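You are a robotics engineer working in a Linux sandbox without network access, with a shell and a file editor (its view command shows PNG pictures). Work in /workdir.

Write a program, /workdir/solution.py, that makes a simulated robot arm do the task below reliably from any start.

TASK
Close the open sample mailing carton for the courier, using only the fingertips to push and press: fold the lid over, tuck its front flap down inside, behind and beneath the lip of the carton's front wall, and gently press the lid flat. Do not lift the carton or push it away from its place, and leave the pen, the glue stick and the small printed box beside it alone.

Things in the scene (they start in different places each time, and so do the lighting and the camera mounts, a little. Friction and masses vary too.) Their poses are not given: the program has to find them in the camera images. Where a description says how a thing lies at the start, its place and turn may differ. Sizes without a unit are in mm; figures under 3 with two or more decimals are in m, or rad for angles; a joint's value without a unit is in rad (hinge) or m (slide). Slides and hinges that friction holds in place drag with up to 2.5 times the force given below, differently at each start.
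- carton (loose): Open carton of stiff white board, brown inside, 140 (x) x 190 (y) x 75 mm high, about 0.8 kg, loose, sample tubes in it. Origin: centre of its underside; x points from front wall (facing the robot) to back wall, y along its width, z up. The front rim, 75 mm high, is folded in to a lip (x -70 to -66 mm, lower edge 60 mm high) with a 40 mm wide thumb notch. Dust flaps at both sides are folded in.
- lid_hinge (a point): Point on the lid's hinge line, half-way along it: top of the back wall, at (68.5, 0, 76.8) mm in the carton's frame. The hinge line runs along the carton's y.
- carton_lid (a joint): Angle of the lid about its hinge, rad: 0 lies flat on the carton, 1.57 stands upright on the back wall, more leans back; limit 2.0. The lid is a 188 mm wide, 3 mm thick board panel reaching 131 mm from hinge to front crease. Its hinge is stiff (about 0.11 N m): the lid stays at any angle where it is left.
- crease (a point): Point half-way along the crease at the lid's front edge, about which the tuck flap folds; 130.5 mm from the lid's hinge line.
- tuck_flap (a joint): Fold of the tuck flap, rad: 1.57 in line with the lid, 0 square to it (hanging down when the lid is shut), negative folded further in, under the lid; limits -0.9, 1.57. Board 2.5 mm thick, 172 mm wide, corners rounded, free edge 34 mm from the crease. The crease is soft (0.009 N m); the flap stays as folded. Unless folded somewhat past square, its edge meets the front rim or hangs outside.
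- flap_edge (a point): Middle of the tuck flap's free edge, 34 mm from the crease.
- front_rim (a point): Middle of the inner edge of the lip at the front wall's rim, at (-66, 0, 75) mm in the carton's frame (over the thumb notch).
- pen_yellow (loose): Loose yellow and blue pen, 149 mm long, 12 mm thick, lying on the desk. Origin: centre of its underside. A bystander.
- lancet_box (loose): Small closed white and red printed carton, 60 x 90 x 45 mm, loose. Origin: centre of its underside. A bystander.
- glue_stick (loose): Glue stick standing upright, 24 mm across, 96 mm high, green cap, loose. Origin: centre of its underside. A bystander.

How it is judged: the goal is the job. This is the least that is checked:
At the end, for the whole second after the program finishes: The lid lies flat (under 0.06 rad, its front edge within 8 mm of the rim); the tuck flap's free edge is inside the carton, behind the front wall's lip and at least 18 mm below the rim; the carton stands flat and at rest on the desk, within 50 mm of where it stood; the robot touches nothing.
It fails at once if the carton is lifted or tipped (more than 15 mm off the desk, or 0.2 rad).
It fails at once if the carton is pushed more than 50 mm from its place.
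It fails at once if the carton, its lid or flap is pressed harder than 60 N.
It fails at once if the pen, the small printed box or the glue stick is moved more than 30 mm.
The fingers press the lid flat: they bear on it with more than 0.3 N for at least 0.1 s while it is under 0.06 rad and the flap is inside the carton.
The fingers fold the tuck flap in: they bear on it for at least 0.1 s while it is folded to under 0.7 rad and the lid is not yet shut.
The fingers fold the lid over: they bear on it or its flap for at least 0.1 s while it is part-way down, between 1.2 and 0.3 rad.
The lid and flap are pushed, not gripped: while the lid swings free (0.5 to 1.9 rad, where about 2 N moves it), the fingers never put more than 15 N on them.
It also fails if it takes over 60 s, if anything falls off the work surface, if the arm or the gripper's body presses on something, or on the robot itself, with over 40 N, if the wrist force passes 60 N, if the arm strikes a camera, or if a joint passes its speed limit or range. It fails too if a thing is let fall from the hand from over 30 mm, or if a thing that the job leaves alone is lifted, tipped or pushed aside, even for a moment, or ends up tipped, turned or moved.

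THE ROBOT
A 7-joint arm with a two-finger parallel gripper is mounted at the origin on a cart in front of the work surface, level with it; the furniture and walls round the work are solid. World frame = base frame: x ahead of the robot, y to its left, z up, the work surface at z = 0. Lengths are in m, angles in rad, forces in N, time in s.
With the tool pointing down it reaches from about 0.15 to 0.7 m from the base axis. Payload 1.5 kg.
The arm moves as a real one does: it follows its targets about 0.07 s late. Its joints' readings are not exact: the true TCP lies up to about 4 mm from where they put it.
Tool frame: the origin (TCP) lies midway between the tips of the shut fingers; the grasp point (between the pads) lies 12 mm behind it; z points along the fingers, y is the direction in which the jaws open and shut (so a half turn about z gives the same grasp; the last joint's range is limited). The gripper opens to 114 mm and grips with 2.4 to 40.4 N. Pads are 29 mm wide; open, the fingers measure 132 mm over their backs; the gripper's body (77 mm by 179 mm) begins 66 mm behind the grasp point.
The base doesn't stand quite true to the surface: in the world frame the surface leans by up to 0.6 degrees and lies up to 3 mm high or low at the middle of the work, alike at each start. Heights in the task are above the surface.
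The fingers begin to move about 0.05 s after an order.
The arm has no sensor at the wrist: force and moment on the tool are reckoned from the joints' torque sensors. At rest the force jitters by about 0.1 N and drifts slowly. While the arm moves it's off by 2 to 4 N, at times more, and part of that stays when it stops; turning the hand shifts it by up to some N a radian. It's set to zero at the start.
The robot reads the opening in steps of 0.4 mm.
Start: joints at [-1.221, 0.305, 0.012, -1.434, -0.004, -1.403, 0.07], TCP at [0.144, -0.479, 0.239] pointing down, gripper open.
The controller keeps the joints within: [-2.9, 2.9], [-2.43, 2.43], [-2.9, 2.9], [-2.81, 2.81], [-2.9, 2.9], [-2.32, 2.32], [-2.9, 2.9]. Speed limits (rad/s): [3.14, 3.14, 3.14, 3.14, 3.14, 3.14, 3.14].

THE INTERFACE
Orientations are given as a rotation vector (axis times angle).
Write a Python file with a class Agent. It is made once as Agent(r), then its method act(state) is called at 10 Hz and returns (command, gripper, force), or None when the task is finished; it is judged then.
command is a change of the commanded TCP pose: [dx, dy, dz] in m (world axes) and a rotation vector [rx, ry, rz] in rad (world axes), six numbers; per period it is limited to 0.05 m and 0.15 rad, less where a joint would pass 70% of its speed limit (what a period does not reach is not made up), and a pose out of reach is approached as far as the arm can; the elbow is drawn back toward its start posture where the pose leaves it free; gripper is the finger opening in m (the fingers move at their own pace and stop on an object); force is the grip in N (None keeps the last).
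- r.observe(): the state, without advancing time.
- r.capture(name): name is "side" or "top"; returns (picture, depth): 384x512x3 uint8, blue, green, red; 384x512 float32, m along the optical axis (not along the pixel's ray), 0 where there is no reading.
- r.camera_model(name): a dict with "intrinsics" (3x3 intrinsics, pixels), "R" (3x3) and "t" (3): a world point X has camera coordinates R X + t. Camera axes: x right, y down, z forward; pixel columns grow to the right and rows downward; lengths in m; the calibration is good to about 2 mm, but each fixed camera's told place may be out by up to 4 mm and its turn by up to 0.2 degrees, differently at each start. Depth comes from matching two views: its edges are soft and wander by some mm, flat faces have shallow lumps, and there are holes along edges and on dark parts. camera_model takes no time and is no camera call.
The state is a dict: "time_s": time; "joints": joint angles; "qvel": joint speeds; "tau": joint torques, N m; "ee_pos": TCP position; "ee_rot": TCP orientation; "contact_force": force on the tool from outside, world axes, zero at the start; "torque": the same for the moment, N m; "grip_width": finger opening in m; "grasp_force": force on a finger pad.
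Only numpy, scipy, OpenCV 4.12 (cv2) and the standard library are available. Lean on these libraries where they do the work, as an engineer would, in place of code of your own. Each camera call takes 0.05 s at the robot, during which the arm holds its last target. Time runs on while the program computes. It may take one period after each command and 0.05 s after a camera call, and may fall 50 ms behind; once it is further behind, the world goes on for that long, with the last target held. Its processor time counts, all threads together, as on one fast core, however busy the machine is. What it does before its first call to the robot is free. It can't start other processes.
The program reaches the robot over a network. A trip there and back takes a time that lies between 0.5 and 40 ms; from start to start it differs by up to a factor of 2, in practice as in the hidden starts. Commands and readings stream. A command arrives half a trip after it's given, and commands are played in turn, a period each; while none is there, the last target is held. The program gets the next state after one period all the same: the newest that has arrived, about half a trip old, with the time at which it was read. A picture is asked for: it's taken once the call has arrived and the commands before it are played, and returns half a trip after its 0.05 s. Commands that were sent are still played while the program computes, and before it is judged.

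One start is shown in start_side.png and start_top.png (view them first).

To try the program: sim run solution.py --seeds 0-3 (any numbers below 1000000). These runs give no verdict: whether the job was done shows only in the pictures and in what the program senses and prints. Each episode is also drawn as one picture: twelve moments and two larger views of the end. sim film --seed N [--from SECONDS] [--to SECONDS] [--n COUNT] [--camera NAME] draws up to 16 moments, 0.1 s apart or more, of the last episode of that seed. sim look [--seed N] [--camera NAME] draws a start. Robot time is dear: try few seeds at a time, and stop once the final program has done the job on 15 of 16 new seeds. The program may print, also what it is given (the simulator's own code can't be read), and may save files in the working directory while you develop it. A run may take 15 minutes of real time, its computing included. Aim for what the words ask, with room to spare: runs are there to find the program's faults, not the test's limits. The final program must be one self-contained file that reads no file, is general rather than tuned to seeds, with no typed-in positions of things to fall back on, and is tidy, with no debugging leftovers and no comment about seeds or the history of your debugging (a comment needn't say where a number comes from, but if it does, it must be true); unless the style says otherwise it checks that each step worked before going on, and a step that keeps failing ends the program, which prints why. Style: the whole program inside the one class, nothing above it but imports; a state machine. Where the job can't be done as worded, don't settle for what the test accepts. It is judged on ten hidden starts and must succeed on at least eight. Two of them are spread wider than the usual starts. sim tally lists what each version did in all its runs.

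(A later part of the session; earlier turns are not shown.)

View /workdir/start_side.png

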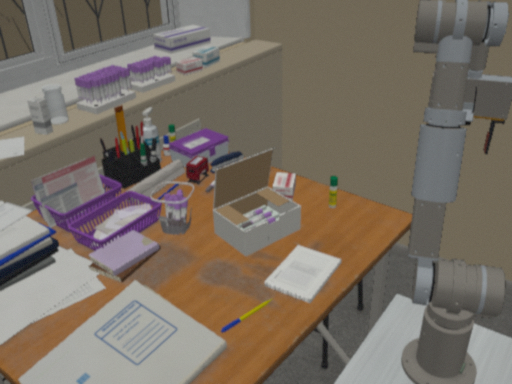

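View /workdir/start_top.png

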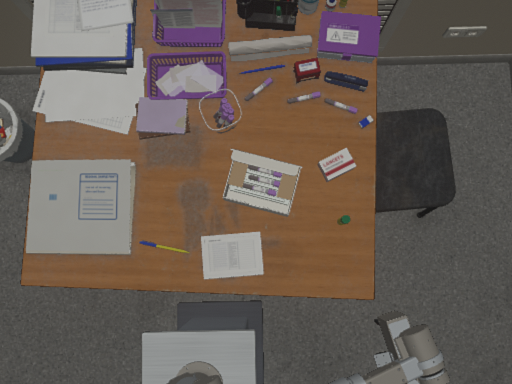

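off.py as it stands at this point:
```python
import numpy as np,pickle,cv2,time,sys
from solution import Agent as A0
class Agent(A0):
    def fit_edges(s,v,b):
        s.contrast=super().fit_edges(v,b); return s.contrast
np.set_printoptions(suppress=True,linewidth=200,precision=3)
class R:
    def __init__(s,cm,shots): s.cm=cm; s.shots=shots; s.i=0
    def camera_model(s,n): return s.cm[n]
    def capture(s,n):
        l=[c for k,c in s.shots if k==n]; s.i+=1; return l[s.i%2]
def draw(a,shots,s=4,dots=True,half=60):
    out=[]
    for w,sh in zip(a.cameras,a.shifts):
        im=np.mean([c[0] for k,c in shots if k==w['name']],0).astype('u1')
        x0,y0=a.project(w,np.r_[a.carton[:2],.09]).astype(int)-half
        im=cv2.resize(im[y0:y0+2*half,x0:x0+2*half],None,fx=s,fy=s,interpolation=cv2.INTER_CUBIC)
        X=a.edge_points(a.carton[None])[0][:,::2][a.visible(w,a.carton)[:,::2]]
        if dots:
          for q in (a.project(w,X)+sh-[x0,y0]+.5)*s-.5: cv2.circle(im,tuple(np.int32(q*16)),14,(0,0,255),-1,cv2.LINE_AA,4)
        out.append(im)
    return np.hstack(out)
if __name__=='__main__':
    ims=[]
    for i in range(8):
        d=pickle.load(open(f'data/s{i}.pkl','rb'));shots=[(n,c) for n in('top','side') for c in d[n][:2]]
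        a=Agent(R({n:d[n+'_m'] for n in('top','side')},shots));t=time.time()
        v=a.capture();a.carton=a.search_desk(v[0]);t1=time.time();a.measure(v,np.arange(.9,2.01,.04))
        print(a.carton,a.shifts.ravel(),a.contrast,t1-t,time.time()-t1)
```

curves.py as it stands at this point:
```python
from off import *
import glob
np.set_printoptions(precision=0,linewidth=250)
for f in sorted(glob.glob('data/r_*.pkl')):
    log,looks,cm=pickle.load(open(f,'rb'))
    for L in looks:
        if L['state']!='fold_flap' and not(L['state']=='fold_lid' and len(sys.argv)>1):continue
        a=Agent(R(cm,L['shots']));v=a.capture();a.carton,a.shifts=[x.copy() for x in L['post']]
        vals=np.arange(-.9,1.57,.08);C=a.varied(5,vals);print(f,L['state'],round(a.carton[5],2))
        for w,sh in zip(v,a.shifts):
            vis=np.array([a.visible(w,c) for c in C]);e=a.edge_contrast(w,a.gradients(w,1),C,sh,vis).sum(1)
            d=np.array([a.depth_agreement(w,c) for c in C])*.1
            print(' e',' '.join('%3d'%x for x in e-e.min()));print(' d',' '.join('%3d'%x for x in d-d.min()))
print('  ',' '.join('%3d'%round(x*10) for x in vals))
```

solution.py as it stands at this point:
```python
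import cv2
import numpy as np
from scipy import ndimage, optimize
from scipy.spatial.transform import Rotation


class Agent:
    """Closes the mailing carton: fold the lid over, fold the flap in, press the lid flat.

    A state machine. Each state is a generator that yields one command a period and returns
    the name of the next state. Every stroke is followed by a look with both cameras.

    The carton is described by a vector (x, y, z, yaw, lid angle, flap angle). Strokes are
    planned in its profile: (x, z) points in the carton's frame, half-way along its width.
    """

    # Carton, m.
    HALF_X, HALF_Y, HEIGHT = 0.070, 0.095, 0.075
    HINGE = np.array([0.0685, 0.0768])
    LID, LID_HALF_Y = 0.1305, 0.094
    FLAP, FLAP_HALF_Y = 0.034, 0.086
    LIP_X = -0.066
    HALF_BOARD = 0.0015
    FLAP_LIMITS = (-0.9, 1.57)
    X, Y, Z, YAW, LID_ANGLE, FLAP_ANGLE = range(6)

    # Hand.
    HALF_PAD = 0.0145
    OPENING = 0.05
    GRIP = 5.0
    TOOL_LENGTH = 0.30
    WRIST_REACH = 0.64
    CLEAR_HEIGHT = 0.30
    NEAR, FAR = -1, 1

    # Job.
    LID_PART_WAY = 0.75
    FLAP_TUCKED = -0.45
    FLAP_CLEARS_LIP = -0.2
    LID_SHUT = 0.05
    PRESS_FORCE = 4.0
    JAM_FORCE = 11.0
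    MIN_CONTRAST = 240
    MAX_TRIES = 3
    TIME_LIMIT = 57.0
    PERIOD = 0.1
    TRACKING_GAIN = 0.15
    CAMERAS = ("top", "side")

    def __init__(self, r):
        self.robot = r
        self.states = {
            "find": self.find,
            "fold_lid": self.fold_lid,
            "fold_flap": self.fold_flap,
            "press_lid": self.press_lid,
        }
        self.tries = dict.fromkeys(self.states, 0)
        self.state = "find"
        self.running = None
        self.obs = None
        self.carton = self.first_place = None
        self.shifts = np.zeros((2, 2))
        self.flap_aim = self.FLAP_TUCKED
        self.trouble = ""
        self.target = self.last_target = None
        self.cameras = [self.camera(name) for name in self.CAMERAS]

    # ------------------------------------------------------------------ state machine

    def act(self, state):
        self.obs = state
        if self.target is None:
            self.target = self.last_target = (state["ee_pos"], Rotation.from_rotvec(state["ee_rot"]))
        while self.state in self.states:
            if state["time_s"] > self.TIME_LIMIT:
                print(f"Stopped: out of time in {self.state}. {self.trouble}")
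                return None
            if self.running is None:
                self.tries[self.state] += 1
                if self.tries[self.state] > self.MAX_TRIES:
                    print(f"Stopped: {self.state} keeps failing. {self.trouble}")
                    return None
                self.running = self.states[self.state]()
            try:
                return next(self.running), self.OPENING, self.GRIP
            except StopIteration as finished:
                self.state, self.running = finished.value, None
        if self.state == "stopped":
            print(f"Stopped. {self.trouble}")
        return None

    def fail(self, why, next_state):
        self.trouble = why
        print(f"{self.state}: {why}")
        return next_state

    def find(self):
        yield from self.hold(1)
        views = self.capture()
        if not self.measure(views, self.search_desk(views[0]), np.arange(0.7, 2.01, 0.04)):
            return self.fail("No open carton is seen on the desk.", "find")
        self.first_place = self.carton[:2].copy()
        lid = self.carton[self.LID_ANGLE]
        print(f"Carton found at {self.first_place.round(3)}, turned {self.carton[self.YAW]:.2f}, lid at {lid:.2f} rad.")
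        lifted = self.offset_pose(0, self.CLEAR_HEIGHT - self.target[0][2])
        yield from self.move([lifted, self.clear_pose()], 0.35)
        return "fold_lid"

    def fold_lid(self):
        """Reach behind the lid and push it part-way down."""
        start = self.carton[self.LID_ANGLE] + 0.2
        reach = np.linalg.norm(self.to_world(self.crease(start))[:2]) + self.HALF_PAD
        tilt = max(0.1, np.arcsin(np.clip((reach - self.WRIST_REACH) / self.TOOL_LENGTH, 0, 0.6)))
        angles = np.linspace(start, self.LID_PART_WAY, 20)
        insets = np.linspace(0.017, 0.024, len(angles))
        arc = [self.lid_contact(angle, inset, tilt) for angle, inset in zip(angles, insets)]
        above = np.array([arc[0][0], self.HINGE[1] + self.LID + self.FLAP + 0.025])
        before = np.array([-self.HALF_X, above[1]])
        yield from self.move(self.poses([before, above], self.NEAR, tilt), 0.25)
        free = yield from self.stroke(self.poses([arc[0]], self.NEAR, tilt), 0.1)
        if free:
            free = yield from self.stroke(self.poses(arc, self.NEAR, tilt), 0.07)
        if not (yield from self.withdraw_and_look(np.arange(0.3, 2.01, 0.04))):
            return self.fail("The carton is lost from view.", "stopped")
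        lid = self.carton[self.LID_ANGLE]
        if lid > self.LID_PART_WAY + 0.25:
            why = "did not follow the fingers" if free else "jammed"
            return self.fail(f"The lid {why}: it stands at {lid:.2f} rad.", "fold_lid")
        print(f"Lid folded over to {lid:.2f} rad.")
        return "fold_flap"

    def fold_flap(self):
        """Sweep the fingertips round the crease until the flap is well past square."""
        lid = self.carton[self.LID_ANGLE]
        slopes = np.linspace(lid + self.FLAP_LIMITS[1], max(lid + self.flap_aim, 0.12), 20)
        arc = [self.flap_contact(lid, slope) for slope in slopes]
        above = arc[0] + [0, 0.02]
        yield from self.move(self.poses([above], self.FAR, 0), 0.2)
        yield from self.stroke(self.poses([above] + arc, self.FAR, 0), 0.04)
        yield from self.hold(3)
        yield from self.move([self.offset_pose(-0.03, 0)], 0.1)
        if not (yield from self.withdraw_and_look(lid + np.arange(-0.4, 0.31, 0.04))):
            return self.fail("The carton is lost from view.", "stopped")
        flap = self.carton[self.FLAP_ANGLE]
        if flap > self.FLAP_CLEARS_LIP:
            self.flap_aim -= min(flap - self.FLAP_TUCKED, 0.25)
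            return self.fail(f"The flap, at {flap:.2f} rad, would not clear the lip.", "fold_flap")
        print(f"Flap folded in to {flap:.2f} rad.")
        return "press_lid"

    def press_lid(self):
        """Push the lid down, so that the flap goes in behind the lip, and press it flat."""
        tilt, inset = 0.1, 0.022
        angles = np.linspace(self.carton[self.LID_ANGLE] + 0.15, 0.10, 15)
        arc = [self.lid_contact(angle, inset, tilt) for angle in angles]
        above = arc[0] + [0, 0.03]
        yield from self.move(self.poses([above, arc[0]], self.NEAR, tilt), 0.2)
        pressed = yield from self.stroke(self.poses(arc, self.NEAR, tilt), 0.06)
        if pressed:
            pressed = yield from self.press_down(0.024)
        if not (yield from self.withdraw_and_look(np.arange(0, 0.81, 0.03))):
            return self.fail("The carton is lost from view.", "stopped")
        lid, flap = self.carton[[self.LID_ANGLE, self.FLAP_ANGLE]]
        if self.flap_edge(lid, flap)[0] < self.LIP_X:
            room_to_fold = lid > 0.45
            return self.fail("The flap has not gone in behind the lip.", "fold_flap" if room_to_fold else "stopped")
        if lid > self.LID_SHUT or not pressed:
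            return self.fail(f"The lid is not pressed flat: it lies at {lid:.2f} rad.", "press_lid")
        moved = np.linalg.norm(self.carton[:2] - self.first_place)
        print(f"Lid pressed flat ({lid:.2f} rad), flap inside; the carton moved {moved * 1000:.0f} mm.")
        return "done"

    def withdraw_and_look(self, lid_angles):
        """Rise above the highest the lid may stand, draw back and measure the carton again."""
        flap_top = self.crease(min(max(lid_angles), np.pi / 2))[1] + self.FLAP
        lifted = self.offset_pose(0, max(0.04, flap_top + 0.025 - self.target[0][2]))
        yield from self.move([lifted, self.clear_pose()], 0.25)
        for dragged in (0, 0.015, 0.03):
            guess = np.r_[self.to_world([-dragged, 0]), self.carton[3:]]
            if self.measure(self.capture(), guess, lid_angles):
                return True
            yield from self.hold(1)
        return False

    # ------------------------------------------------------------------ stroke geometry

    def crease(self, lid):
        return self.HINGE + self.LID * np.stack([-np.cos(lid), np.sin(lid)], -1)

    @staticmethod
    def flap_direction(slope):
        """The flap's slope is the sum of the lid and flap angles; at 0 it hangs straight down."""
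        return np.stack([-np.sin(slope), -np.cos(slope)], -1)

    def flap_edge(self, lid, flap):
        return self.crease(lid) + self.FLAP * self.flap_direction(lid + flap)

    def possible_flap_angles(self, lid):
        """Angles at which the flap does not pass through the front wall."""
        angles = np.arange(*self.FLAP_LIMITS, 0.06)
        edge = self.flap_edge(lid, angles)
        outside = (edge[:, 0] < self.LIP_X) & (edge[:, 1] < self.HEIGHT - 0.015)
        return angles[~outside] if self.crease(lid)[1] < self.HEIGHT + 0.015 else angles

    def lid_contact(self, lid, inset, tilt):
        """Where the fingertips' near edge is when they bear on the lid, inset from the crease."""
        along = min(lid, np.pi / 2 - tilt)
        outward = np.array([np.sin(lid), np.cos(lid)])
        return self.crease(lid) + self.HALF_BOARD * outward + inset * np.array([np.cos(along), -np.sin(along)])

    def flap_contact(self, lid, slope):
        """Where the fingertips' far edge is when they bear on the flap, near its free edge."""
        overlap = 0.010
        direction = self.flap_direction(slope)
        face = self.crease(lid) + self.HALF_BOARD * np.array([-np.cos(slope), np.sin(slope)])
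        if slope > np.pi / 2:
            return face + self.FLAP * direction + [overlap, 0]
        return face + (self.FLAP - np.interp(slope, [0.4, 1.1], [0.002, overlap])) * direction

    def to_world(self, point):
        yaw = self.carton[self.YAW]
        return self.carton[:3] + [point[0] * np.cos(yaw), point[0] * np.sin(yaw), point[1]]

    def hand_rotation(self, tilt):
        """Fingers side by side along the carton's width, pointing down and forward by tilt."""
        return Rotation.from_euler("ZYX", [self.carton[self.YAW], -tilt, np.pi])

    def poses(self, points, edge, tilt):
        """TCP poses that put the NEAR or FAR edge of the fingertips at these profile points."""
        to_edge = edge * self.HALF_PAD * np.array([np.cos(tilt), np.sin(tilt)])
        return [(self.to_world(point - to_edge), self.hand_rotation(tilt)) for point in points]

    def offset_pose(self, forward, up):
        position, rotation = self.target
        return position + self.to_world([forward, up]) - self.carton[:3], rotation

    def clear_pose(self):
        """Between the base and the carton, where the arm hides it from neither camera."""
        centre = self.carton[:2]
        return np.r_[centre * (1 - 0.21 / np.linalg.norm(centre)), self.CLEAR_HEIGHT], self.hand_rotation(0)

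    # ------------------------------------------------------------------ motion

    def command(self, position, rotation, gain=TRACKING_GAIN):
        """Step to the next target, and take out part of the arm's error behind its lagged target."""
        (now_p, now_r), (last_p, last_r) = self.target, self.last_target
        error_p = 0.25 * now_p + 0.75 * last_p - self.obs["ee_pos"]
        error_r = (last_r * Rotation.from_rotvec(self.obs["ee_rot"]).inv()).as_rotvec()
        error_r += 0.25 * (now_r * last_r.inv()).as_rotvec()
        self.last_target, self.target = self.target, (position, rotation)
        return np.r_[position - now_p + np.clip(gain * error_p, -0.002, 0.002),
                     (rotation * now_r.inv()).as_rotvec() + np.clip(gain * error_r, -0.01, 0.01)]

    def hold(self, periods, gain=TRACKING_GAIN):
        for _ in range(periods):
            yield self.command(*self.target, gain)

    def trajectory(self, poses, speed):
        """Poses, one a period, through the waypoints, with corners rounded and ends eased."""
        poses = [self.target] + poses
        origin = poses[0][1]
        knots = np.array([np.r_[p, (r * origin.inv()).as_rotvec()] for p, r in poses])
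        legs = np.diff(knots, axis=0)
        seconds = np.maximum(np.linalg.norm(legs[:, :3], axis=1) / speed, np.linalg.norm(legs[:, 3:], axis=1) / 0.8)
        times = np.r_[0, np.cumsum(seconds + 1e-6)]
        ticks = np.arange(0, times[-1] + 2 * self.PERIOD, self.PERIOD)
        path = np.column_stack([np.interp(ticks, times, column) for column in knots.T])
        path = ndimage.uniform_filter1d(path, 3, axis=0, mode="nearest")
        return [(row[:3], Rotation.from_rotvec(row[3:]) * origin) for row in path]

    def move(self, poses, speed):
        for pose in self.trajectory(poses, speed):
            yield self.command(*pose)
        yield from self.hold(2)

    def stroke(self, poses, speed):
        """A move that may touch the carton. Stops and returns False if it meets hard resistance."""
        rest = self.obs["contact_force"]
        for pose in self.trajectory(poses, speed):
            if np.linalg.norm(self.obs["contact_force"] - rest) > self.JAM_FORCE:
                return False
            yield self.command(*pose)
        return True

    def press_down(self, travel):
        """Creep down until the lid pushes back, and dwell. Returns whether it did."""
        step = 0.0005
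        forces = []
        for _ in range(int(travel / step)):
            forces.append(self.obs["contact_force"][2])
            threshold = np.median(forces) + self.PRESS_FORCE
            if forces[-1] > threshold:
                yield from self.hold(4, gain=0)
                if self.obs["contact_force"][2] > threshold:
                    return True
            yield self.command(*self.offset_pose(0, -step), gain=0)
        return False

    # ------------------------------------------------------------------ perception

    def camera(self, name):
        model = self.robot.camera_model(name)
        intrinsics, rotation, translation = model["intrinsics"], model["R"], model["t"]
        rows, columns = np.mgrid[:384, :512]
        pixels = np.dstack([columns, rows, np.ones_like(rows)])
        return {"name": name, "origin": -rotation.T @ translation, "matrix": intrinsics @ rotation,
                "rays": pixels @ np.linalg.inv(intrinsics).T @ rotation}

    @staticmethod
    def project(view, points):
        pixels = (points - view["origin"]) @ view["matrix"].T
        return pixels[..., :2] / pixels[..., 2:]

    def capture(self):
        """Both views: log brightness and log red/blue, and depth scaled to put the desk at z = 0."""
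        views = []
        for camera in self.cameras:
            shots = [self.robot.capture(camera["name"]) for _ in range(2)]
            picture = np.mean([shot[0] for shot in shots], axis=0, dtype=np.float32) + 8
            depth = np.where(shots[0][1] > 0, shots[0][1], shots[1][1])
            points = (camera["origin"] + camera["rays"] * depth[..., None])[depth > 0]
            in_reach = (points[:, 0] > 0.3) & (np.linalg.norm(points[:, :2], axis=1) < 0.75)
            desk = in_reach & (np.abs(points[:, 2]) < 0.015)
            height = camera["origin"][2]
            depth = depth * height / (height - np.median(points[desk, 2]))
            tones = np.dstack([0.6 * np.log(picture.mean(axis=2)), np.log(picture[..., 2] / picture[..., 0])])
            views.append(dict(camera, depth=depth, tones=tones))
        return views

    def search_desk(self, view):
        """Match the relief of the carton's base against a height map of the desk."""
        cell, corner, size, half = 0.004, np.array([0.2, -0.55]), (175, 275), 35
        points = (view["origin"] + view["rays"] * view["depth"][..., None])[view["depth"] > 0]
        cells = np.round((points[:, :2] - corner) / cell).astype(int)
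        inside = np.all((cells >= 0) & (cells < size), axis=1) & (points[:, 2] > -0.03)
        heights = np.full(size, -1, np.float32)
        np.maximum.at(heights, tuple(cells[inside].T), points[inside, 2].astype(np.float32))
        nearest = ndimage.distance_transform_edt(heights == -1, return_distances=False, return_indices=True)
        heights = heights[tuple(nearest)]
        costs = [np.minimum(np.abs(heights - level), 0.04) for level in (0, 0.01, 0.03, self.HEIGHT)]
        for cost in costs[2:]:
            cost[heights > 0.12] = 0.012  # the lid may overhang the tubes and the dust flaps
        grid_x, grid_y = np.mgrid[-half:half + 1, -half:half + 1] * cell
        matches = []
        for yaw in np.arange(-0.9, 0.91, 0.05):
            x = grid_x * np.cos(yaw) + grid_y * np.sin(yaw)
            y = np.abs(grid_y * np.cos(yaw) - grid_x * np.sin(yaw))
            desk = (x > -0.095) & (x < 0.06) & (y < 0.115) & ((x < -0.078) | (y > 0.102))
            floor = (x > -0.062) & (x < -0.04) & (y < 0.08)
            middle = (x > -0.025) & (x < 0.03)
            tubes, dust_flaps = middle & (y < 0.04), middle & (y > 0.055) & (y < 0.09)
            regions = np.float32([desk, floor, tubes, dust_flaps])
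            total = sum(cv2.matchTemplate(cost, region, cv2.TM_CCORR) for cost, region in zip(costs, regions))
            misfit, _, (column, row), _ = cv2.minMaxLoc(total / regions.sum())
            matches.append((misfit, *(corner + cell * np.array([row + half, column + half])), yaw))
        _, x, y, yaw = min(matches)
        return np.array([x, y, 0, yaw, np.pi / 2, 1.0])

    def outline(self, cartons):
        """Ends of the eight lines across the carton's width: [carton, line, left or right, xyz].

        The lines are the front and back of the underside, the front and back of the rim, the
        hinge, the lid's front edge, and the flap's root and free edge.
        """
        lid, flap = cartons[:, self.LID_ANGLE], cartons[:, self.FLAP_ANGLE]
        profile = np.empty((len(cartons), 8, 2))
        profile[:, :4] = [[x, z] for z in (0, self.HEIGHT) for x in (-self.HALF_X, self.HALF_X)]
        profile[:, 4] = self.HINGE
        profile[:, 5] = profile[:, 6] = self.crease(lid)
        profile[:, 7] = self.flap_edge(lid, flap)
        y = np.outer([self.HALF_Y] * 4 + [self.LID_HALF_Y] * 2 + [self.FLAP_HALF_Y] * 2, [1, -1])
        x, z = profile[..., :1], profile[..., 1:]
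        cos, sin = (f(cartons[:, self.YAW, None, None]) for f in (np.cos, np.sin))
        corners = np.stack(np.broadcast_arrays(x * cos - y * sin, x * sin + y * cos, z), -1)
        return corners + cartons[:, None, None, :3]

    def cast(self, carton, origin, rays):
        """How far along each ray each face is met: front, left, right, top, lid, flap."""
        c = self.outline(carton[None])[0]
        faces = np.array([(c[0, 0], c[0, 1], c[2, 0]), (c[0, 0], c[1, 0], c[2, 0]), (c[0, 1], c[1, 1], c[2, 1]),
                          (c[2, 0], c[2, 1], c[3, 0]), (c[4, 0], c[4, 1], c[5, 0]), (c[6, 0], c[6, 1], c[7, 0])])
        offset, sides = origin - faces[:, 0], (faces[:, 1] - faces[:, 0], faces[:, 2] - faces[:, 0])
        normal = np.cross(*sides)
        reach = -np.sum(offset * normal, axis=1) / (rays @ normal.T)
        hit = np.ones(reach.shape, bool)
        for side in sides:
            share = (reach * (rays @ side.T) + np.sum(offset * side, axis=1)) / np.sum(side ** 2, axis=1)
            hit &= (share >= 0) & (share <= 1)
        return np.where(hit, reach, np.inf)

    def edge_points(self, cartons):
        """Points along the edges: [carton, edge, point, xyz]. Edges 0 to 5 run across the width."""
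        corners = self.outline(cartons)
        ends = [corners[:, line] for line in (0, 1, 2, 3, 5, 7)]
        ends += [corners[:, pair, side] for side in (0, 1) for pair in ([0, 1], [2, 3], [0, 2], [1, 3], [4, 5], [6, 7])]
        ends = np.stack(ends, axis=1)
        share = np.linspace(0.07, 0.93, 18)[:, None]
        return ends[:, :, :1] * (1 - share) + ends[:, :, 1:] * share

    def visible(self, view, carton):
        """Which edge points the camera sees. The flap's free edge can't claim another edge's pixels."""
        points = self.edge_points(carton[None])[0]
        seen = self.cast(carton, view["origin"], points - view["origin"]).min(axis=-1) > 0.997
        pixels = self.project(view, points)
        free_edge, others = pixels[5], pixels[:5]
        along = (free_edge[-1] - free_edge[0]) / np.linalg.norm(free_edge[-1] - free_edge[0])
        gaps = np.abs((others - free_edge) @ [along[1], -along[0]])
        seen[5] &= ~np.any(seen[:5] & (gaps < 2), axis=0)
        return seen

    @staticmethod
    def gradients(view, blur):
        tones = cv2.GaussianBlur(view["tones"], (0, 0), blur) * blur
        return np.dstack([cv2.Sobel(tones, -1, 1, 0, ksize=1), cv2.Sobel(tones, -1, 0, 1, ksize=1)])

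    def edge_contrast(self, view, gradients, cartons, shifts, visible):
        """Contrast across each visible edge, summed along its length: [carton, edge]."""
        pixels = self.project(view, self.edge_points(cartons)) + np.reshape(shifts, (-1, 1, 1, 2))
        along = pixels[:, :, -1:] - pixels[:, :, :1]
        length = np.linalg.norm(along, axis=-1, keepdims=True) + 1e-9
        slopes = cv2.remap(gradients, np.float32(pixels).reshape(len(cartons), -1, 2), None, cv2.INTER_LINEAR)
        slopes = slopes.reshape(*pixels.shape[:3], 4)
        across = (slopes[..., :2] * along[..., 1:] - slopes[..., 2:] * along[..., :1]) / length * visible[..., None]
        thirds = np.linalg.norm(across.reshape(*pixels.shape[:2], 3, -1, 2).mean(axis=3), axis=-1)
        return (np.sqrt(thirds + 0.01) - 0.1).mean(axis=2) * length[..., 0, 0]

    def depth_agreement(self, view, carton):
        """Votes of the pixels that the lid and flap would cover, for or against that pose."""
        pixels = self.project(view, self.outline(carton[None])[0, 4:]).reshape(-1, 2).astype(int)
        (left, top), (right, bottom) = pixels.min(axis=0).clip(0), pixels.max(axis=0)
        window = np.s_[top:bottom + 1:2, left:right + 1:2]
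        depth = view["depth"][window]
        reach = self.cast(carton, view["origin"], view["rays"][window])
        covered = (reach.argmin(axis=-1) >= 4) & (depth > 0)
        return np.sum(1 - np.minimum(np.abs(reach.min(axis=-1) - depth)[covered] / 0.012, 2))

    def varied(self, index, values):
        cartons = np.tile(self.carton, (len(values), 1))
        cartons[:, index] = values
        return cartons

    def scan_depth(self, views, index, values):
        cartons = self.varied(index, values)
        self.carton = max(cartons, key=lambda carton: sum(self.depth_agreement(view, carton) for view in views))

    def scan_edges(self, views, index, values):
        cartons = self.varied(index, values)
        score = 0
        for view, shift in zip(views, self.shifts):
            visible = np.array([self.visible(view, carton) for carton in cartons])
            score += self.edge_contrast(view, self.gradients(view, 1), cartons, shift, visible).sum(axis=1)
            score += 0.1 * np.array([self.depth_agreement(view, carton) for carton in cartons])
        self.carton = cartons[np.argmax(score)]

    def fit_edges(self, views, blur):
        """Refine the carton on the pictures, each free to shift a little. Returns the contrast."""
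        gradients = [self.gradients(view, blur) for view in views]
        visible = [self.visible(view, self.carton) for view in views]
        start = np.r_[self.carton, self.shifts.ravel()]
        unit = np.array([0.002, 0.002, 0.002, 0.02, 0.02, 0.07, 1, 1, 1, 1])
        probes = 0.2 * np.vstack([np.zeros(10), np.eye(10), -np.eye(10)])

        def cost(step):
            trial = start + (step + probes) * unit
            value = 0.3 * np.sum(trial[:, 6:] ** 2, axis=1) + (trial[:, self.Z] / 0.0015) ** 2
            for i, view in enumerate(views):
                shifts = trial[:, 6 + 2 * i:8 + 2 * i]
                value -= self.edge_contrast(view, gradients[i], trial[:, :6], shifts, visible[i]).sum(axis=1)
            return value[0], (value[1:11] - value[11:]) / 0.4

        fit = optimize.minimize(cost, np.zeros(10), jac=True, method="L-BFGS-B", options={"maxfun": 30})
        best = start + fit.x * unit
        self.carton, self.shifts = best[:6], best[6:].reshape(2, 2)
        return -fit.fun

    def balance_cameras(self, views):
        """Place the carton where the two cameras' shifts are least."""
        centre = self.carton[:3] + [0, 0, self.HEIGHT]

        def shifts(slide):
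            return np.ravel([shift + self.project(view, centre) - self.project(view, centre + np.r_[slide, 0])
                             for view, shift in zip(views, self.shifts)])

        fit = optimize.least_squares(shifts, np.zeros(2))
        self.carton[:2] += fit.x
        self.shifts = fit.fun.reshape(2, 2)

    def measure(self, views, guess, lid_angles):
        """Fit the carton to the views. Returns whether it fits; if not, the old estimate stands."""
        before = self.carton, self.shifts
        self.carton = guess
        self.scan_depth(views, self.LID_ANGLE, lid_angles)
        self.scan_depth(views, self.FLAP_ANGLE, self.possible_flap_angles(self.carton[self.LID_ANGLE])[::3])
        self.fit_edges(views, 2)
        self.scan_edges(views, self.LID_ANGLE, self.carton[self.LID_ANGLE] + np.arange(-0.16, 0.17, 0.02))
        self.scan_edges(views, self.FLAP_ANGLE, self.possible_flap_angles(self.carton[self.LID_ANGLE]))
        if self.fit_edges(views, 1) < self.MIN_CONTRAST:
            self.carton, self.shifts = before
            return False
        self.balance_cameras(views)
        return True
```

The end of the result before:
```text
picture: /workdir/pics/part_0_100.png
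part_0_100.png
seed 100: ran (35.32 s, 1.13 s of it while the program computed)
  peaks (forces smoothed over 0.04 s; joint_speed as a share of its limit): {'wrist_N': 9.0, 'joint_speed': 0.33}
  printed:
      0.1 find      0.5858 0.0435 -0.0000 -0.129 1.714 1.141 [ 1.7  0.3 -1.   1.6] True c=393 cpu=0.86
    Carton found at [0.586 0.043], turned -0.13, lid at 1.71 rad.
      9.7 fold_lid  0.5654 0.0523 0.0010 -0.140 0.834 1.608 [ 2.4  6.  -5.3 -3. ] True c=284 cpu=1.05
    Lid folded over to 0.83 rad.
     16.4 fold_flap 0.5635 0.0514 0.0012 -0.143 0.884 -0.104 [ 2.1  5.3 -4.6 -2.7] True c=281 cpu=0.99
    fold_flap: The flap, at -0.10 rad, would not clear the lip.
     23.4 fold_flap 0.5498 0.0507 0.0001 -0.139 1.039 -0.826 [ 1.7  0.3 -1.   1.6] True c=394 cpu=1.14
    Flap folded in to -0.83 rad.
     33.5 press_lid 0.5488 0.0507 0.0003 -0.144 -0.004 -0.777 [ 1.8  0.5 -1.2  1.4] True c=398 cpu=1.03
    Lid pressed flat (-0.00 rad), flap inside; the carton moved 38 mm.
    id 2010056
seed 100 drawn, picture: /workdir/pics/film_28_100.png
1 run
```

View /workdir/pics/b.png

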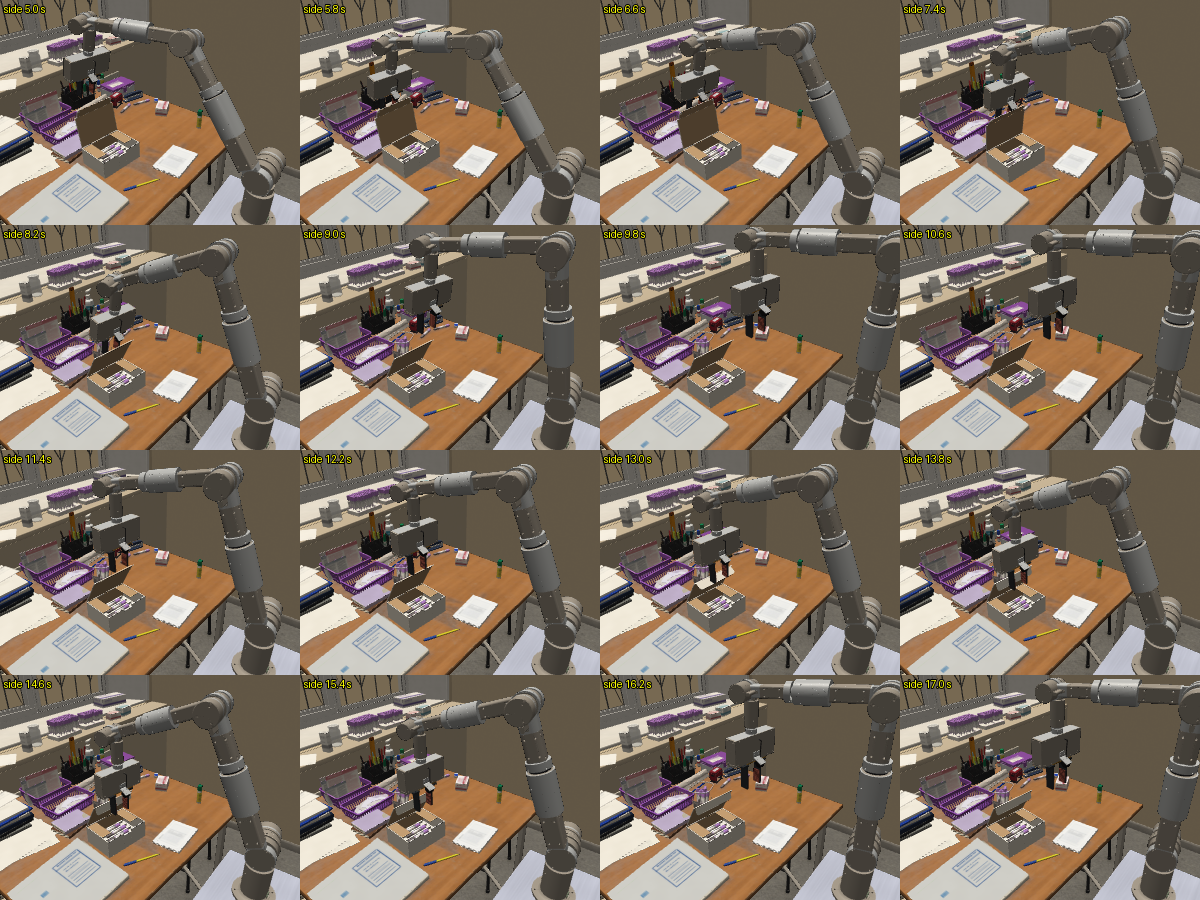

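```bash
cd /workdir; sim film --seed 100 --from 6.4 --to 8.6 --n 12 --camera side; f=$(ls -t pics/part* | head -1); python3 - $f <<'E'
import cv2,sys,numpy as np,pickle
im=cv2.imread(sys.argv[1]);print(im.shape);h,w=225,300
T=[im[r*h:(r+1)*h,c*w:(c+1)*w] for r in range(im.shape[0]//h) for c in range(4)]
T=[cv2.resize(t[70:190,60:170],None,fx=4,fy=4,interpolation=cv2.INTER_CUBIC) for t in T]
for t in T:
    cv2.line(t,(0,432),(440,432),(0,0,255));cv2.line(t,(318,0),(318,480),(0,0,255))
cv2.imwrite('pics/b.png',np.vstack([np.hstack(T[i:i+4]) for i in range(0,len(T),4)]))
np.set_printoptions(suppress=True,precision=1,linewidth=200)
log,looks,cm=pickle.load(open('/workdir/data/r_2010056.pkl','rb'))
for (st,s,t) in log:
  if 5.5<st['time_s']<8.8: print('%.1f'%st['time_s'],st['ee_pos']*1e3,st['contact_force'])
E
```

View /workdir/pics/b.png

```text
picture: /workdir/pics/part_1_100.png
(675, 1200, 3)
5.5 [716.9  23.8 199.2] [2.  3.8 2.2]
5.6 [716.8  26.8 190.9] [3.6 2.8 1.8]
5.7 [716.6  29.4 186.5] [1.9 3.9 1.8]
5.8 [716.4  31.1 185.2] [3.1 4.5 2.7]
5.9 [713.5  29.1 182.2] [5.9 4.4 0.8]
6.0 [708.5  26.8 183.3] [4.8 4.2 2.2]
6.1 [702.1  24.6 187.4] [3.8 2.7 2.5]
6.2 [695.3  26.8 190.9] [2.4 4.5 3.1]
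6.3 [690.5  29.8 193.2] [2.9 3.6 0.7]
6.4 [683.1  30.6 194. ] [4.1 3.4 1.6]
6.5 [675.3  32.1 194. ] [4.4 2.3 2.7]
6.6 [668.   33.5 193.9] [5.2 3.  2.4]
6.7 [661.3  34.5 193.8] [6.4 2.3 3.6]
6.8 [654.6  35.2 193.2] [6.3 3.3 6.6]
6.9 [646.4  36.1 189.9] [6.1 3.5 4.3]
7.0 [638.7  37.1 186.1] [5.5 3.3 5. ]
7.1 [631.9  38.  182.8] [6.4 4.  4.4]
7.2 [625.6  38.7 179.8] [5.7 3.7 5.1]
7.3 [619.6  39.4 176.8] [5.4 2.5 3.6]
7.4 [613.9  39.9 173.5] [4.3 3.1 3.7]
7.5 [609.2  40.4 170.2] [5.5 3.2 6.7]
7.6 [603.8  41.  166.4] [5.3 3.  6.2]
7.7 [598.5  41.6 161.8] [5.3 3.7 5.7]
7.8 [594.   42.2 157.4] [2.5 4.3 4.8]
7.9 [591.5  42.5 154.7] [4.  1.8 5.3]
8.0 [590.5  42.6 154.3] [7.  3.1 1.3]
8.1 [583.9  42.1 159.7] [2.8 2.6 0.7]
8.2 [584.3  42.  178. ] [3.  4.9 0.4]
8.3 [586.3  41.9 204.4] [3.1 3.7 1.5]
8.4 [586.9  42.4 230.2] [3.3 4.3 0.7]
8.5 [582.1  42.3 251.2] [4.2 4.1 1.2]
8.6 [568.7  41.9 265.2] [2.6 3.9 1.9]
8.7 [549.7  41.3 274.8] [5.5 4.2 1.7]
```

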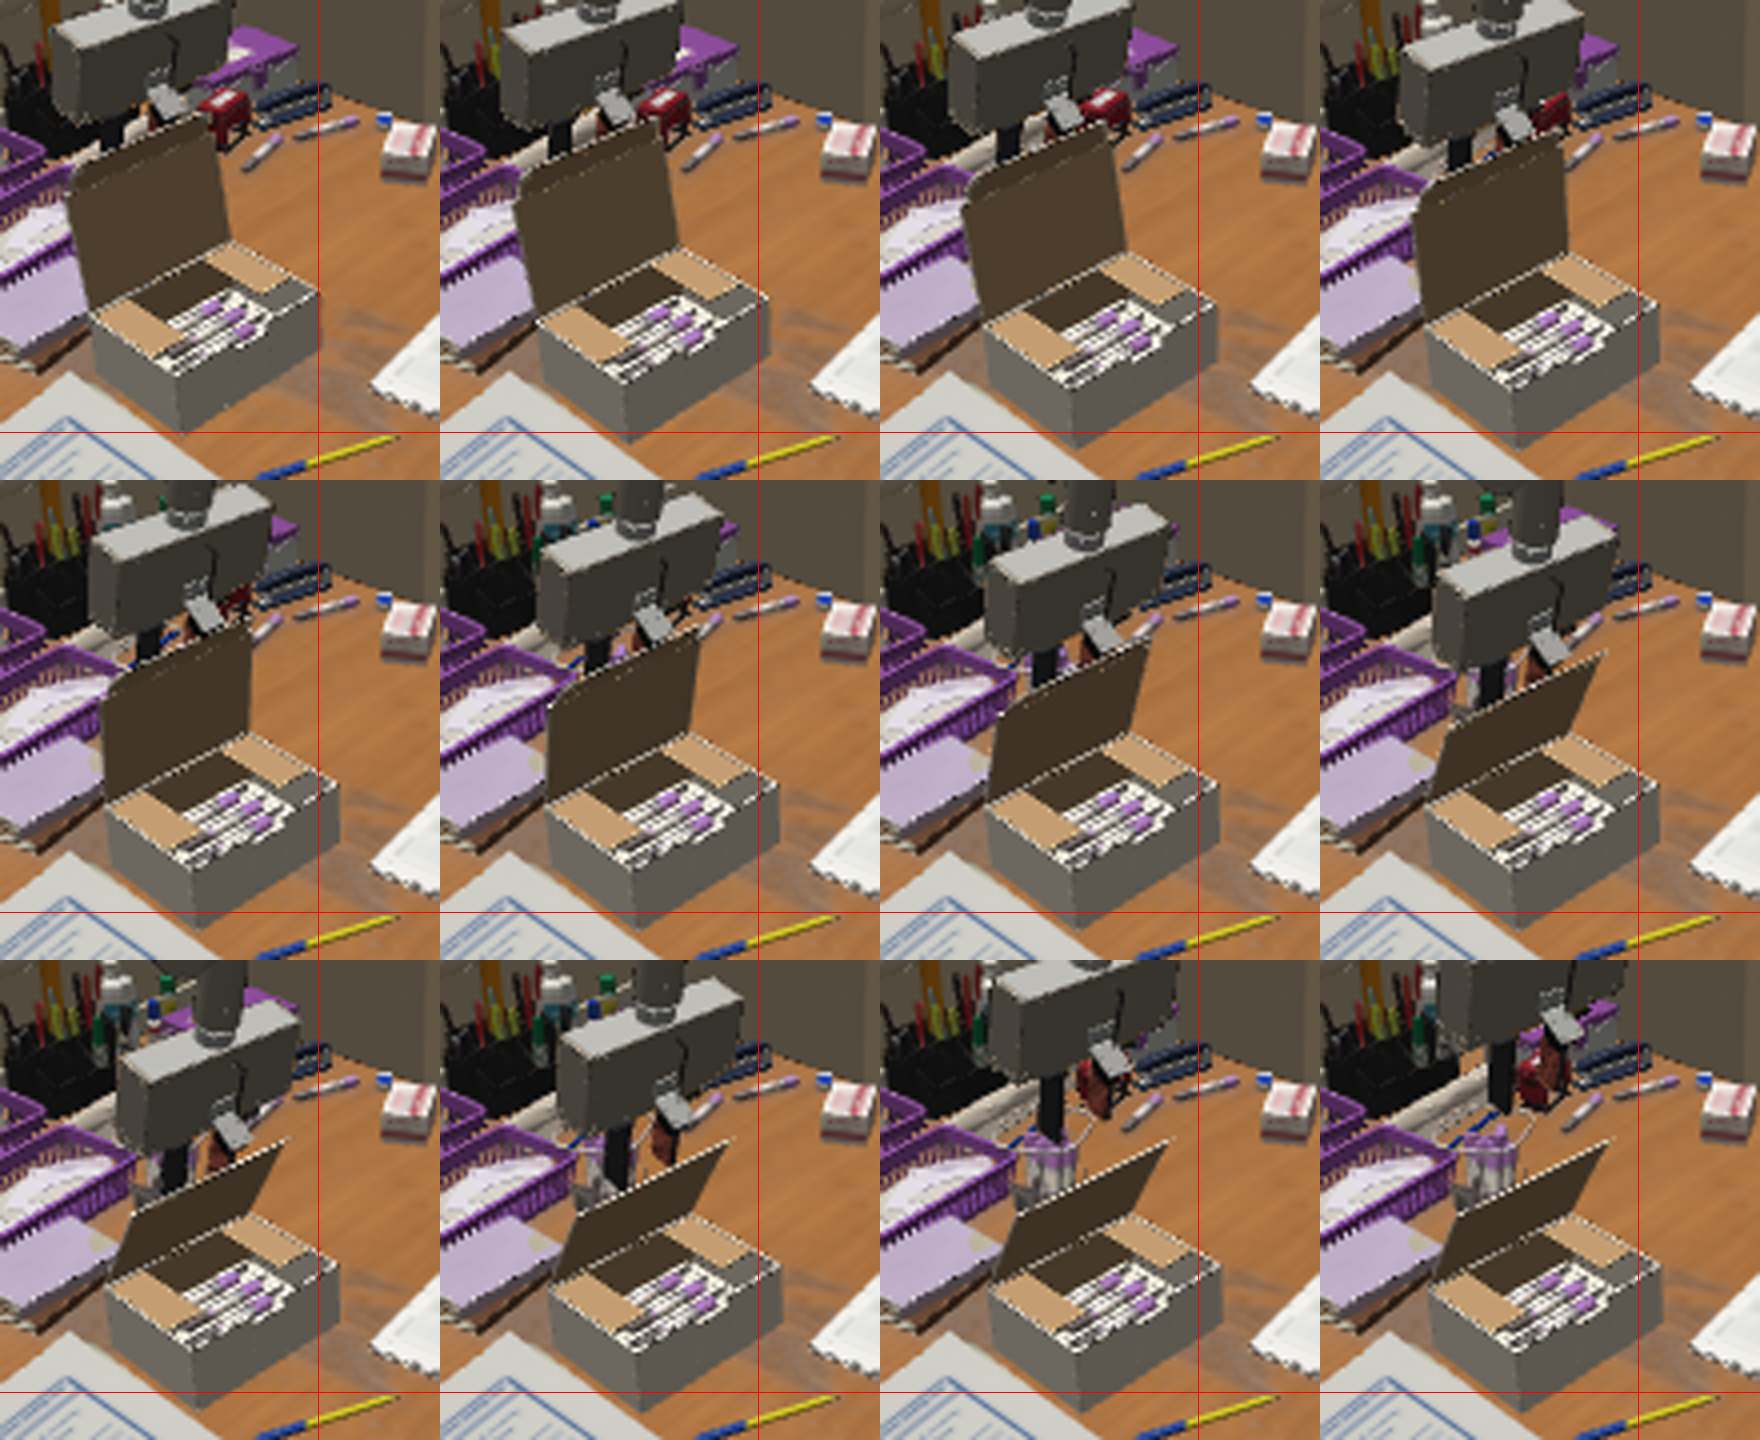

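```bash
cd /workdir; cat > kin2.py <<'E'
import numpy as np,pickle,glob
from scipy.spatial.transform import Rotation as Ro
from scipy.optimize import least_squares
np.set_printoptions(suppress=True,precision=4,linewidth=200)
log=pickle.load(open('data/ex1.pkl','rb'))[0]
Q=np.array([l[0]['joints'] for l in log]);P=np.array([l[0]['ee_pos'] for l in log])
sg=(1,1,1,-1,1,-1,1)
def fk(q,off):
    Rr=Ro.identity(len(q));p=np.zeros((len(q),3))
    for i in range(7):
        p=p+Rr.apply(off[i]); Rr=Rr*Ro.from_rotvec(np.outer(q[:,i]*sg[i],[0,0,1] if i%2==0 else [0,1,0]))
    return p+Rr.apply(off[7]),Rr
r=least_squares(lambda x:np.r_[(fk(Q,x.reshape(8,3))[0]-P).ravel(),1e-4*x],np.zeros(24));off=r.x.reshape(8,3);print(off,abs(r.fun).max())
for z in(.18,.27):
  for j4 in(-.9,-.7,-.5,-.3):
    f=lambda a:fk(np.array([[0,a[0],0,j4,0,-(np.pi-a[0]+j4),0]]),off)[0][0]
    a=least_squares(lambda a:f(a)[2]-z,[.7]).x;print(z,j4,f(a),'j6',-(np.pi-a[0]+j4))
E
python3 kin2.py
```

```text
[[ 0.      0.      0.101 ]
 [ 0.      0.0288  0.101 ]
 [-0.      0.0288  0.2192]
 [ 0.     -0.0281  0.2192]
 [-0.     -0.0281  0.1859]
 [-0.     -0.0174  0.1859]
 [ 0.     -0.0174  0.1597]
 [-0.      0.      0.1597]] 2.1919499971841493e-05
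0.18 -0.9 [ 0.6668 -0.0332  0.18  ] j6 -1.5005427371368976
0.18 -0.7 [ 0.7009 -0.0332  0.18  ] j6 -1.5919765335873886
0.18 -0.5 [ 0.7267 -0.0332  0.18  ] j6 -1.6881865795315
0.18 -0.3 [ 0.7439 -0.0332  0.18  ] j6 -1.7886062298114085
0.27 -0.9 [ 0.6189 -0.0332  0.27  ] j6 -1.640320707790997
0.27 -0.7 [ 0.6555 -0.0332  0.27  ] j6 -1.7244834865731755
0.27 -0.5 [ 0.683  -0.0332  0.27  ] j6 -1.8157066751278066
0.27 -0.3 [ 0.7013 -0.0332  0.27  ] j6 -1.9129981312964295
```

```bash
cd /workdir; python3 - <<'E'
s=open('solution.py').read()
def rep(a,b):
    global s
    assert s.count(a)==1,a
    s=s.replace(a,b)
rep("""    # Hand.
""","""    # Arm and hand.
""")
rep("""    TOOL_LENGTH = 0.30
    WRIST_REACH = 0.64
""","""    SHOULDER = np.array([0, 0, 0.202])
    WRIST_TO_TCP = 0.319
    WRIST_REACH = 0.765
""")
rep("MIN_CONTRAST = 240","MIN_CONTRAST = 270")
a=s.index('        """Reach behind the lid');b=s.index("        if not (yield from self.withdraw_and_look(np.arange(0.3")
s=s[:a]+'''        """Reach behind the lid and push it part-way down."""
        arc = self.lid_arc()
        height = self.HINGE[1] + self.LID + self.FLAP + 0.025
        behind = self.crease(self.carton[self.LID_ANGLE] + self.LID_MARGIN)[0] + 0.003
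        over = [np.array([x, height]) for x in (-self.HALF_X, behind)]
        yield from self.move([self.upright_pose(lambda tilt: point)[0] for point in over], 0.25)
        free = yield from self.stroke(arc[:1], 0.08)
        if free:
            yield from self.hold(3)
            free = yield from self.stroke(arc, 0.05)
'''+s[b:]
rep("    LID_PART_WAY = 0.75\n","    LID_MARGIN = 0.2\n    LID_PART_WAY = 0.75\n")
rep("    def flap_contact(",'''    def lid_arc(self):
        """Poses that push the lid part-way down.

        A level push on a stiff lid drags the carton over the desk, so the fingers wipe down
        the lid as they go and their friction holds the carton in place. Where the lid leans
        far back against them, that would wedge; there they slip upward instead.
        """
        lid = self.carton[self.LID_ANGLE]
        angles = np.linspace(lid + self.LID_MARGIN, self.LID_PART_WAY, 25)
        least, most = 0.015, 0.040
        tilts = np.array([self.upright_pose(lambda tilt: self.lid_contact(angle, least, tilt))[1] for angle in angles])
        wedges = angles + tilts - np.pi / 2 > 0.35
        turn = min(angles[~wedges].max(), lid + 0.08)
        insets = np.where(angles > turn, least + 0.012 * (angles - turn),
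                          np.interp(angles, [self.LID_PART_WAY, turn], [most, least]))
        return [self.pose(self.lid_contact(angle, inset, tilt), self.NEAR, tilt)
                for angle, inset, tilt in zip(angles, insets, tilts)]

    def flap_contact(''')
a=s.index("    def poses(");b=s.index("    def offset_pose(")
s=s[:a]+'''    def pose(self, point, edge, tilt):
        """The TCP pose that puts the NEAR or FAR edge of the fingertips at this profile point."""
        to_edge = edge * self.HALF_PAD * np.array([np.cos(tilt), np.sin(tilt)])
        return self.to_world(point - to_edge), self.hand_rotation(tilt)

    def poses(self, points, edge, tilt):
        return [self.pose(point, edge, tilt) for point in points]

    def upright_pose(self, near_point):
        """The least tilted pose within reach that has the near edge at near_point(tilt), and its tilt."""
        for tilt in np.arange(0, 0.8, 0.01):
            position, rotation = pose = self.pose(near_point(tilt), self.NEAR, tilt)
            wrist = position - rotation.apply([0, 0, self.WRIST_TO_TCP])
            if np.linalg.norm(wrist - self.SHOULDER) < self.WRIST_REACH:
                break
        return pose, tilt

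'''+s[b:]
rep("""        for dragged in (0, 0.015, 0.03):
            guess = np.r_[self.to_world([-dragged, 0]), self.carton[3:]]
            if self.measure(self.capture(), guess, lid_angles):""","""        for _ in range(self.MAX_TRIES):
            if self.measure(self.capture(), self.carton, lid_angles):""")
rep("    def scan_depth(",'''    def scan_place(self, views):
        """Slide the carton over the desk to where the edges of its base show best."""
        slides = np.mgrid[-0.048:0.025:0.003, -0.021:0.022:0.003].reshape(2, -1).T
        cartons = self.varied([self.X, self.Y], self.carton[:2] + slides)
        score = 0
        for view, shift in zip(views, self.shifts):
            contrast = self.edge_contrast(view, self.gradients(view, 1.5), cartons, shift, self.visible(view, self.carton))
            score += contrast[:, self.BASE_EDGES].sum(axis=1)
        self.carton = cartons[np.argmax(score)]

    def scan_depth(''')
rep("    X, Y, Z, YAW","    BASE_EDGES = [0, 2, 6, 7, 8, 9, 12, 13, 14, 15]\n    X, Y, Z, YAW")
rep("""        self.carton = guess
""","""        self.carton = guess
        if self.first_place is not None:
            self.scan_place(views)
""")
rep("""            value = 0.3 * np.sum(trial[:, 6:] ** 2, axis=1) + (trial[:, self.Z] / 0.0015) ** 2
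""","""            value = stiffness * np.sum((trial[:, 6:] - anchor) ** 2, axis=1) + (trial[:, self.Z] / 0.0015) ** 2
""")
rep("""        unit = np.array([0.002,""","""        stiffness, anchor = (0.3, 0) if self.first_place is None else (5, start[6:])
        unit = np.array([0.002,""")
rep('''"""Refine the carton on the pictures, each free to shift a little. Returns the contrast."""''','''"""Refine the carton on the pictures. Returns the contrast of its edges.

        Each picture may shift, for its camera's error; the first look settles these shifts.
        """''')
open('solution.py','w').write(s)
E
python3 - <<'E'
import glob,os
os.chdir('/workdir');import sys;sys.path.insert(0,'.')
from off import *
from scipy.spatial.transform import Rotation as Ro
rng=np.random.default_rng(1)
for f in sorted(glob.glob('data/r_*.pkl')):
    log,looks,cm=pickle.load(open(f,'rb'));a=None
    zs=[st['ee_pos'][2] for st,s,t in log if s=='press_lid'];print(f,'press z',min(zs) if zs else 0)
    for L in looks:
        if a is None:
            a=Agent(R(cm,L['shots']));v=a.capture();a.measure(v,a.search_desk(v[0]),np.arange(.7,2.01,.04));a.first_place=1;print('  ',a.carton,int(a.contrast));continue
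        a.robot.shots=L['shots'];v=a.capture();g=a.carton.copy();sh=a.shifts.copy()
        g2=g.copy();g2[[0,1,3]]+=[rng.uniform(0,.04) if '2010056' not in f else 0,rng.uniform(-.01,.01),rng.uniform(-.08,.08)]
        ok2=a.measure(v,g2,L['la']);c2=a.carton.copy();a.shifts=sh
        ok=a.measure(v,g,L['la']);print('  ',a.carton,int(a.contrast),ok,a.shifts.ravel().round(1),'| pert diff',(c2-a.carton)[[0,1,3,4,5]],ok2)
for x,y,yaw,lid in[(.586,.043,-.13,1.71),(.564,-.274,0,1.82),(.62,-.3,.4,2.0),(.5,0,0,1.2),(.55,0,0,.99)]:
    a.carton=np.array([x,y,0,yaw,lid,1]);t=time.time();arc=a.lid_arc();print(time.time()-t)
    print(np.array([np.r_[np.linalg.norm(p[:2]),p[2],np.arccos(-r.apply([0,0,1])[2])] for p,r in arc[::2]]).T)
E
```

```text
data/r_1508964.pkl press z 0.07531575607013787
   [ 0.579 -0.156  0.    -0.287  1.624  0.908] 372
   [ 0.579 -0.156  0.001 -0.288  0.811  0.942] 371 True [ 1.2  0.1 -0.8  1.5] | pert diff [-0.    -0.     0.    -0.     0.002] True
   [ 0.579 -0.156  0.001 -0.289  0.799 -0.398] 360 True [ 1.2  0.1 -0.8  1.5] | pert diff [-0.    -0.    -0.     0.001  0.004] True
   [ 0.579 -0.156  0.001 -0.286 -0.011  0.062] 375 True [ 1.2  0.2 -0.8  1.4] | pert diff [-0.     0.    -0.    -0.001  0.   ] True
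data/r_1570227.pkl press z 0.07540388642223649
   [ 0.559 -0.046 -0.    -0.344  1.743  1.011] 387
   [ 0.558 -0.047  0.    -0.359  0.8    1.041] 407 True [ 1.1 -1.3  0.4  2.7] | pert diff [-0.    -0.    -0.     0.     0.001] True
   [ 0.558 -0.047  0.    -0.36   0.783 -0.421] 390 True [ 1.2 -1.3  0.4  2.8] | pert diff [-0.     0.     0.     0.    -0.004] True
   [ 0.558 -0.046  0.001 -0.357 -0.006 -0.66 ] 412 True [ 1.1 -1.2  0.3  2.5] | pert diff [ 0.    -0.    -0.001  0.001  0.54 ] True
data/r_1579744.pkl press z 0.07540014136676292
   [ 0.577 -0.105  0.001 -0.302  1.636  0.628] 400
   [ 0.577 -0.106 -0.    -0.299  0.781  0.706] 384 True [ 0.   0.2 -0.1 -0.2] | pert diff [-0.     0.     0.     0.    -0.001] True
   [ 0.552 -0.098  0.    -0.296 -0.063 -0.845] 310 True [-0.1  0.   0.  -0.2] | pert diff [-0.    -0.    -0.001 -0.001 -0.   ] True
data/r_1585585.pkl press z 0.07549829816502701
   [ 0.551 -0.157  0.001  0.051  1.418  0.497] 391
   [ 0.551 -0.157  0.001  0.05   0.806  0.714] 373 True [ 0.1  0.4 -0.3 -0.3] | pert diff [-0.     0.    -0.    -0.001 -0.001] True
   [ 0.551 -0.157  0.001  0.048  0.807  0.151] 359 True [ 0.1  0.3 -0.3 -0.1] | pert diff [ 0.    -0.    -0.001 -0.001 -0.008] True
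   [ 0.551 -0.157  0.001  0.048  0.798 -0.286] 356 True [ 0.1  0.4 -0.4 -0.3] | pert diff [ 0.    -0.     0.     0.    -0.001] True
   [ 0.551 -0.157  0.001  0.061 -0.01  -0.78 ] 398 True [ 0.1  0.5 -0.4 -0.4] | pert diff [-0.     0.     0.001  0.004  0.18 ] True
data/r_1597243.pkl press z 0.07562068254000627
   [ 0.561  0.006 -0.    -0.159  1.316  0.796] 411
   [ 0.56   0.005  0.    -0.152  0.809  0.709] 391 True [ 0.3 -0.4  0.1  0.8] | pert diff [-0.     0.     0.001  0.    -0.009] True
   [ 0.56   0.006  0.001 -0.154  0.8   -0.371] 382 True [ 0.5 -0.3 -0.   0.9] | pert diff [ 0. -0. -0. -0.  0.] True
   [ 0.561  0.006  0.001 -0.152 -0.015 -0.6  ] 426 True [ 0.4 -0.  -0.2  0.4] | pert diff [-0.  0.  0. -0.  0.] True
data/r_1650806.pkl press z 0.0753838320403691
   [ 0.559 -0.055  0.001  0.315  1.473  0.784] 338
   [ 0.559 -0.055  0.001  0.311  0.782  0.812] 359 True [-0.8 -0.   0.4 -0.9] | pert diff [ 0.    -0.    -0.001 -0.001  0.018] True
   [ 0.56  -0.055  0.001  0.309  0.772 -0.348] 368 True [-0.8 -0.1  0.5 -1. ] | pert diff [-0.     0.     0.    -0.001 -0.002] True
   [ 0.559 -0.055  0.001  0.308 -0.007 -0.9  ] 385 True [-0.8  0.   0.4 -1. ] | pert diff [-0.    -0.     0.001 -0.002  0.   ] True
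data/r_1866473.pkl press z 0.07530031979683185
   [ 0.582 -0.139  0.     0.241  1.658  0.879] 384
   [ 0.582 -0.139  0.001  0.242  0.77   1.017] 370 True [ 0.7  0.2 -0.6  0.8] | pert diff [-0.     0.    -0.001 -0.001  0.008] True
   [ 0.582 -0.139  0.     0.249  0.754 -0.4  ] 375 True [ 0.8  0.  -0.5  1. ] | pert diff [-0.     0.    -0.     0.    -0.003] True
   [ 0.582 -0.139  0.001  0.248 -0.012 -0.84 ] 409 True [ 0.8  0.2 -0.6  0.9] | pert diff [ 0.    -0.     0.    -0.001  0.   ] True
data/r_1873885.pkl press z 0.07524130794774449
   [ 0.567 -0.226  0.    -0.088  1.817  0.849] 357
   [ 0.566 -0.226  0.001 -0.101  0.796  0.847] 346 True [-0.   0.2 -0.1 -0.2] | pert diff [ 0.    -0.     0.    -0.001  0.006] True
   [ 0.566 -0.226  0.001 -0.102  0.792 -0.384] 345 True [ 0.   0.1 -0.1 -0.1] | pert diff [ 0.    -0.     0.     0.     0.003] True
   [ 0.566 -0.227  0.001 -0.096 -0.016 -0.9  ] 380 True [ 0.   0.3 -0.3 -0.3] | pert diff [ 0.    -0.    -0.001 -0.001  0.   ] True
data/r_2010056.pkl press z 0.07560190564021615
   [ 0.586  0.043 -0.    -0.128  1.712  1.158] 393
   [ 0.55   0.05  -0.    -0.144  1.077  0.962] 388 True [ 1.7  0.3 -1.   1.6] | pert diff [ 0.     0.     0.004 -0.046  0.394] True
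   [ 0.549  0.051  0.001 -0.142  1.052 -0.534] 388 True [ 1.8  0.4 -1.1  1.6] | pert diff [-0.     0.    -0.002  0.    -0.001] True
   [ 0.549  0.051  0.    -0.144  1.056 -0.766] 396 True [ 1.8  0.4 -1.2  1.6] | pert diff [ 0.     0.     0.    -0.001 -0.   ] True
   [ 0.549  0.051  0.    -0.14  -0.006 -0.78 ] 398 True [ 1.9  0.5 -1.3  1.5] | pert diff [-0.     0.    -0.001 -0.     0.06 ] True
0.008199930191040039
[[0.714 0.701 0.689 0.677 0.665 0.655 0.646 0.637 0.629 0.622 0.615 0.61  0.605]
 [0.184 0.188 0.189 0.188 0.186 0.183 0.179 0.174 0.168 0.162 0.155 0.147 0.14 ]
 [0.04  0.    0.    0.    0.    0.    0.    0.    0.    0.    0.    0.    0.   ]]
0.017208099365234375
[[0.759 0.747 0.734 0.721 0.708 0.696 0.686 0.677 0.668 0.661 0.654 0.648 0.643]
 [0.179 0.185 0.19  0.19  0.188 0.185 0.181 0.176 0.17  0.163 0.156 0.148 0.14 ]
 [0.18  0.15  0.11  0.08  0.03  0.    0.    0.    0.    0.    0.    0.    0.   ]]
0.056244850158691406
[[0.81  0.799 0.788 0.776 0.764 0.752 0.741 0.731 0.723 0.716 0.71  0.705 0.701]
 [0.167 0.177 0.185 0.19  0.194 0.194 0.19  0.184 0.177 0.168 0.159 0.15  0.14 ]
 [0.4   0.38  0.35  0.31  0.27  0.23  0.18  0.13  0.09  0.04  0.    0.    0.   ]]
0.006097078323364258
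[[0.565 0.559 0.553 0.547 0.542 0.538 0.534 0.53  0.527 0.524 0.522 0.52  0.518]
 [0.189 0.189 0.188 0.185 0.18  0.175 0.171 0.166 0.161 0.155 0.15  0.145 0.14 ]
 [0.    0.    0.    0.    0.    0.    0.    0.    0.    0.    0.    0.    0.   ]]
0.005733966827392578
[[0.592 0.588 0.584 0.58  0.577 0.575 0.573 0.572 0.571 0.569 0.569 0.568 0.568]
 [0.183 0.182 0.181 0.179 0.176 0.171 0.166 0.162 0.157 0.153 0.148 0.144 0.14 ]
 [0.    0.    0.    0.    0.    0.    0.    0.    0.    0.    0.    0.    0.   ]]
```

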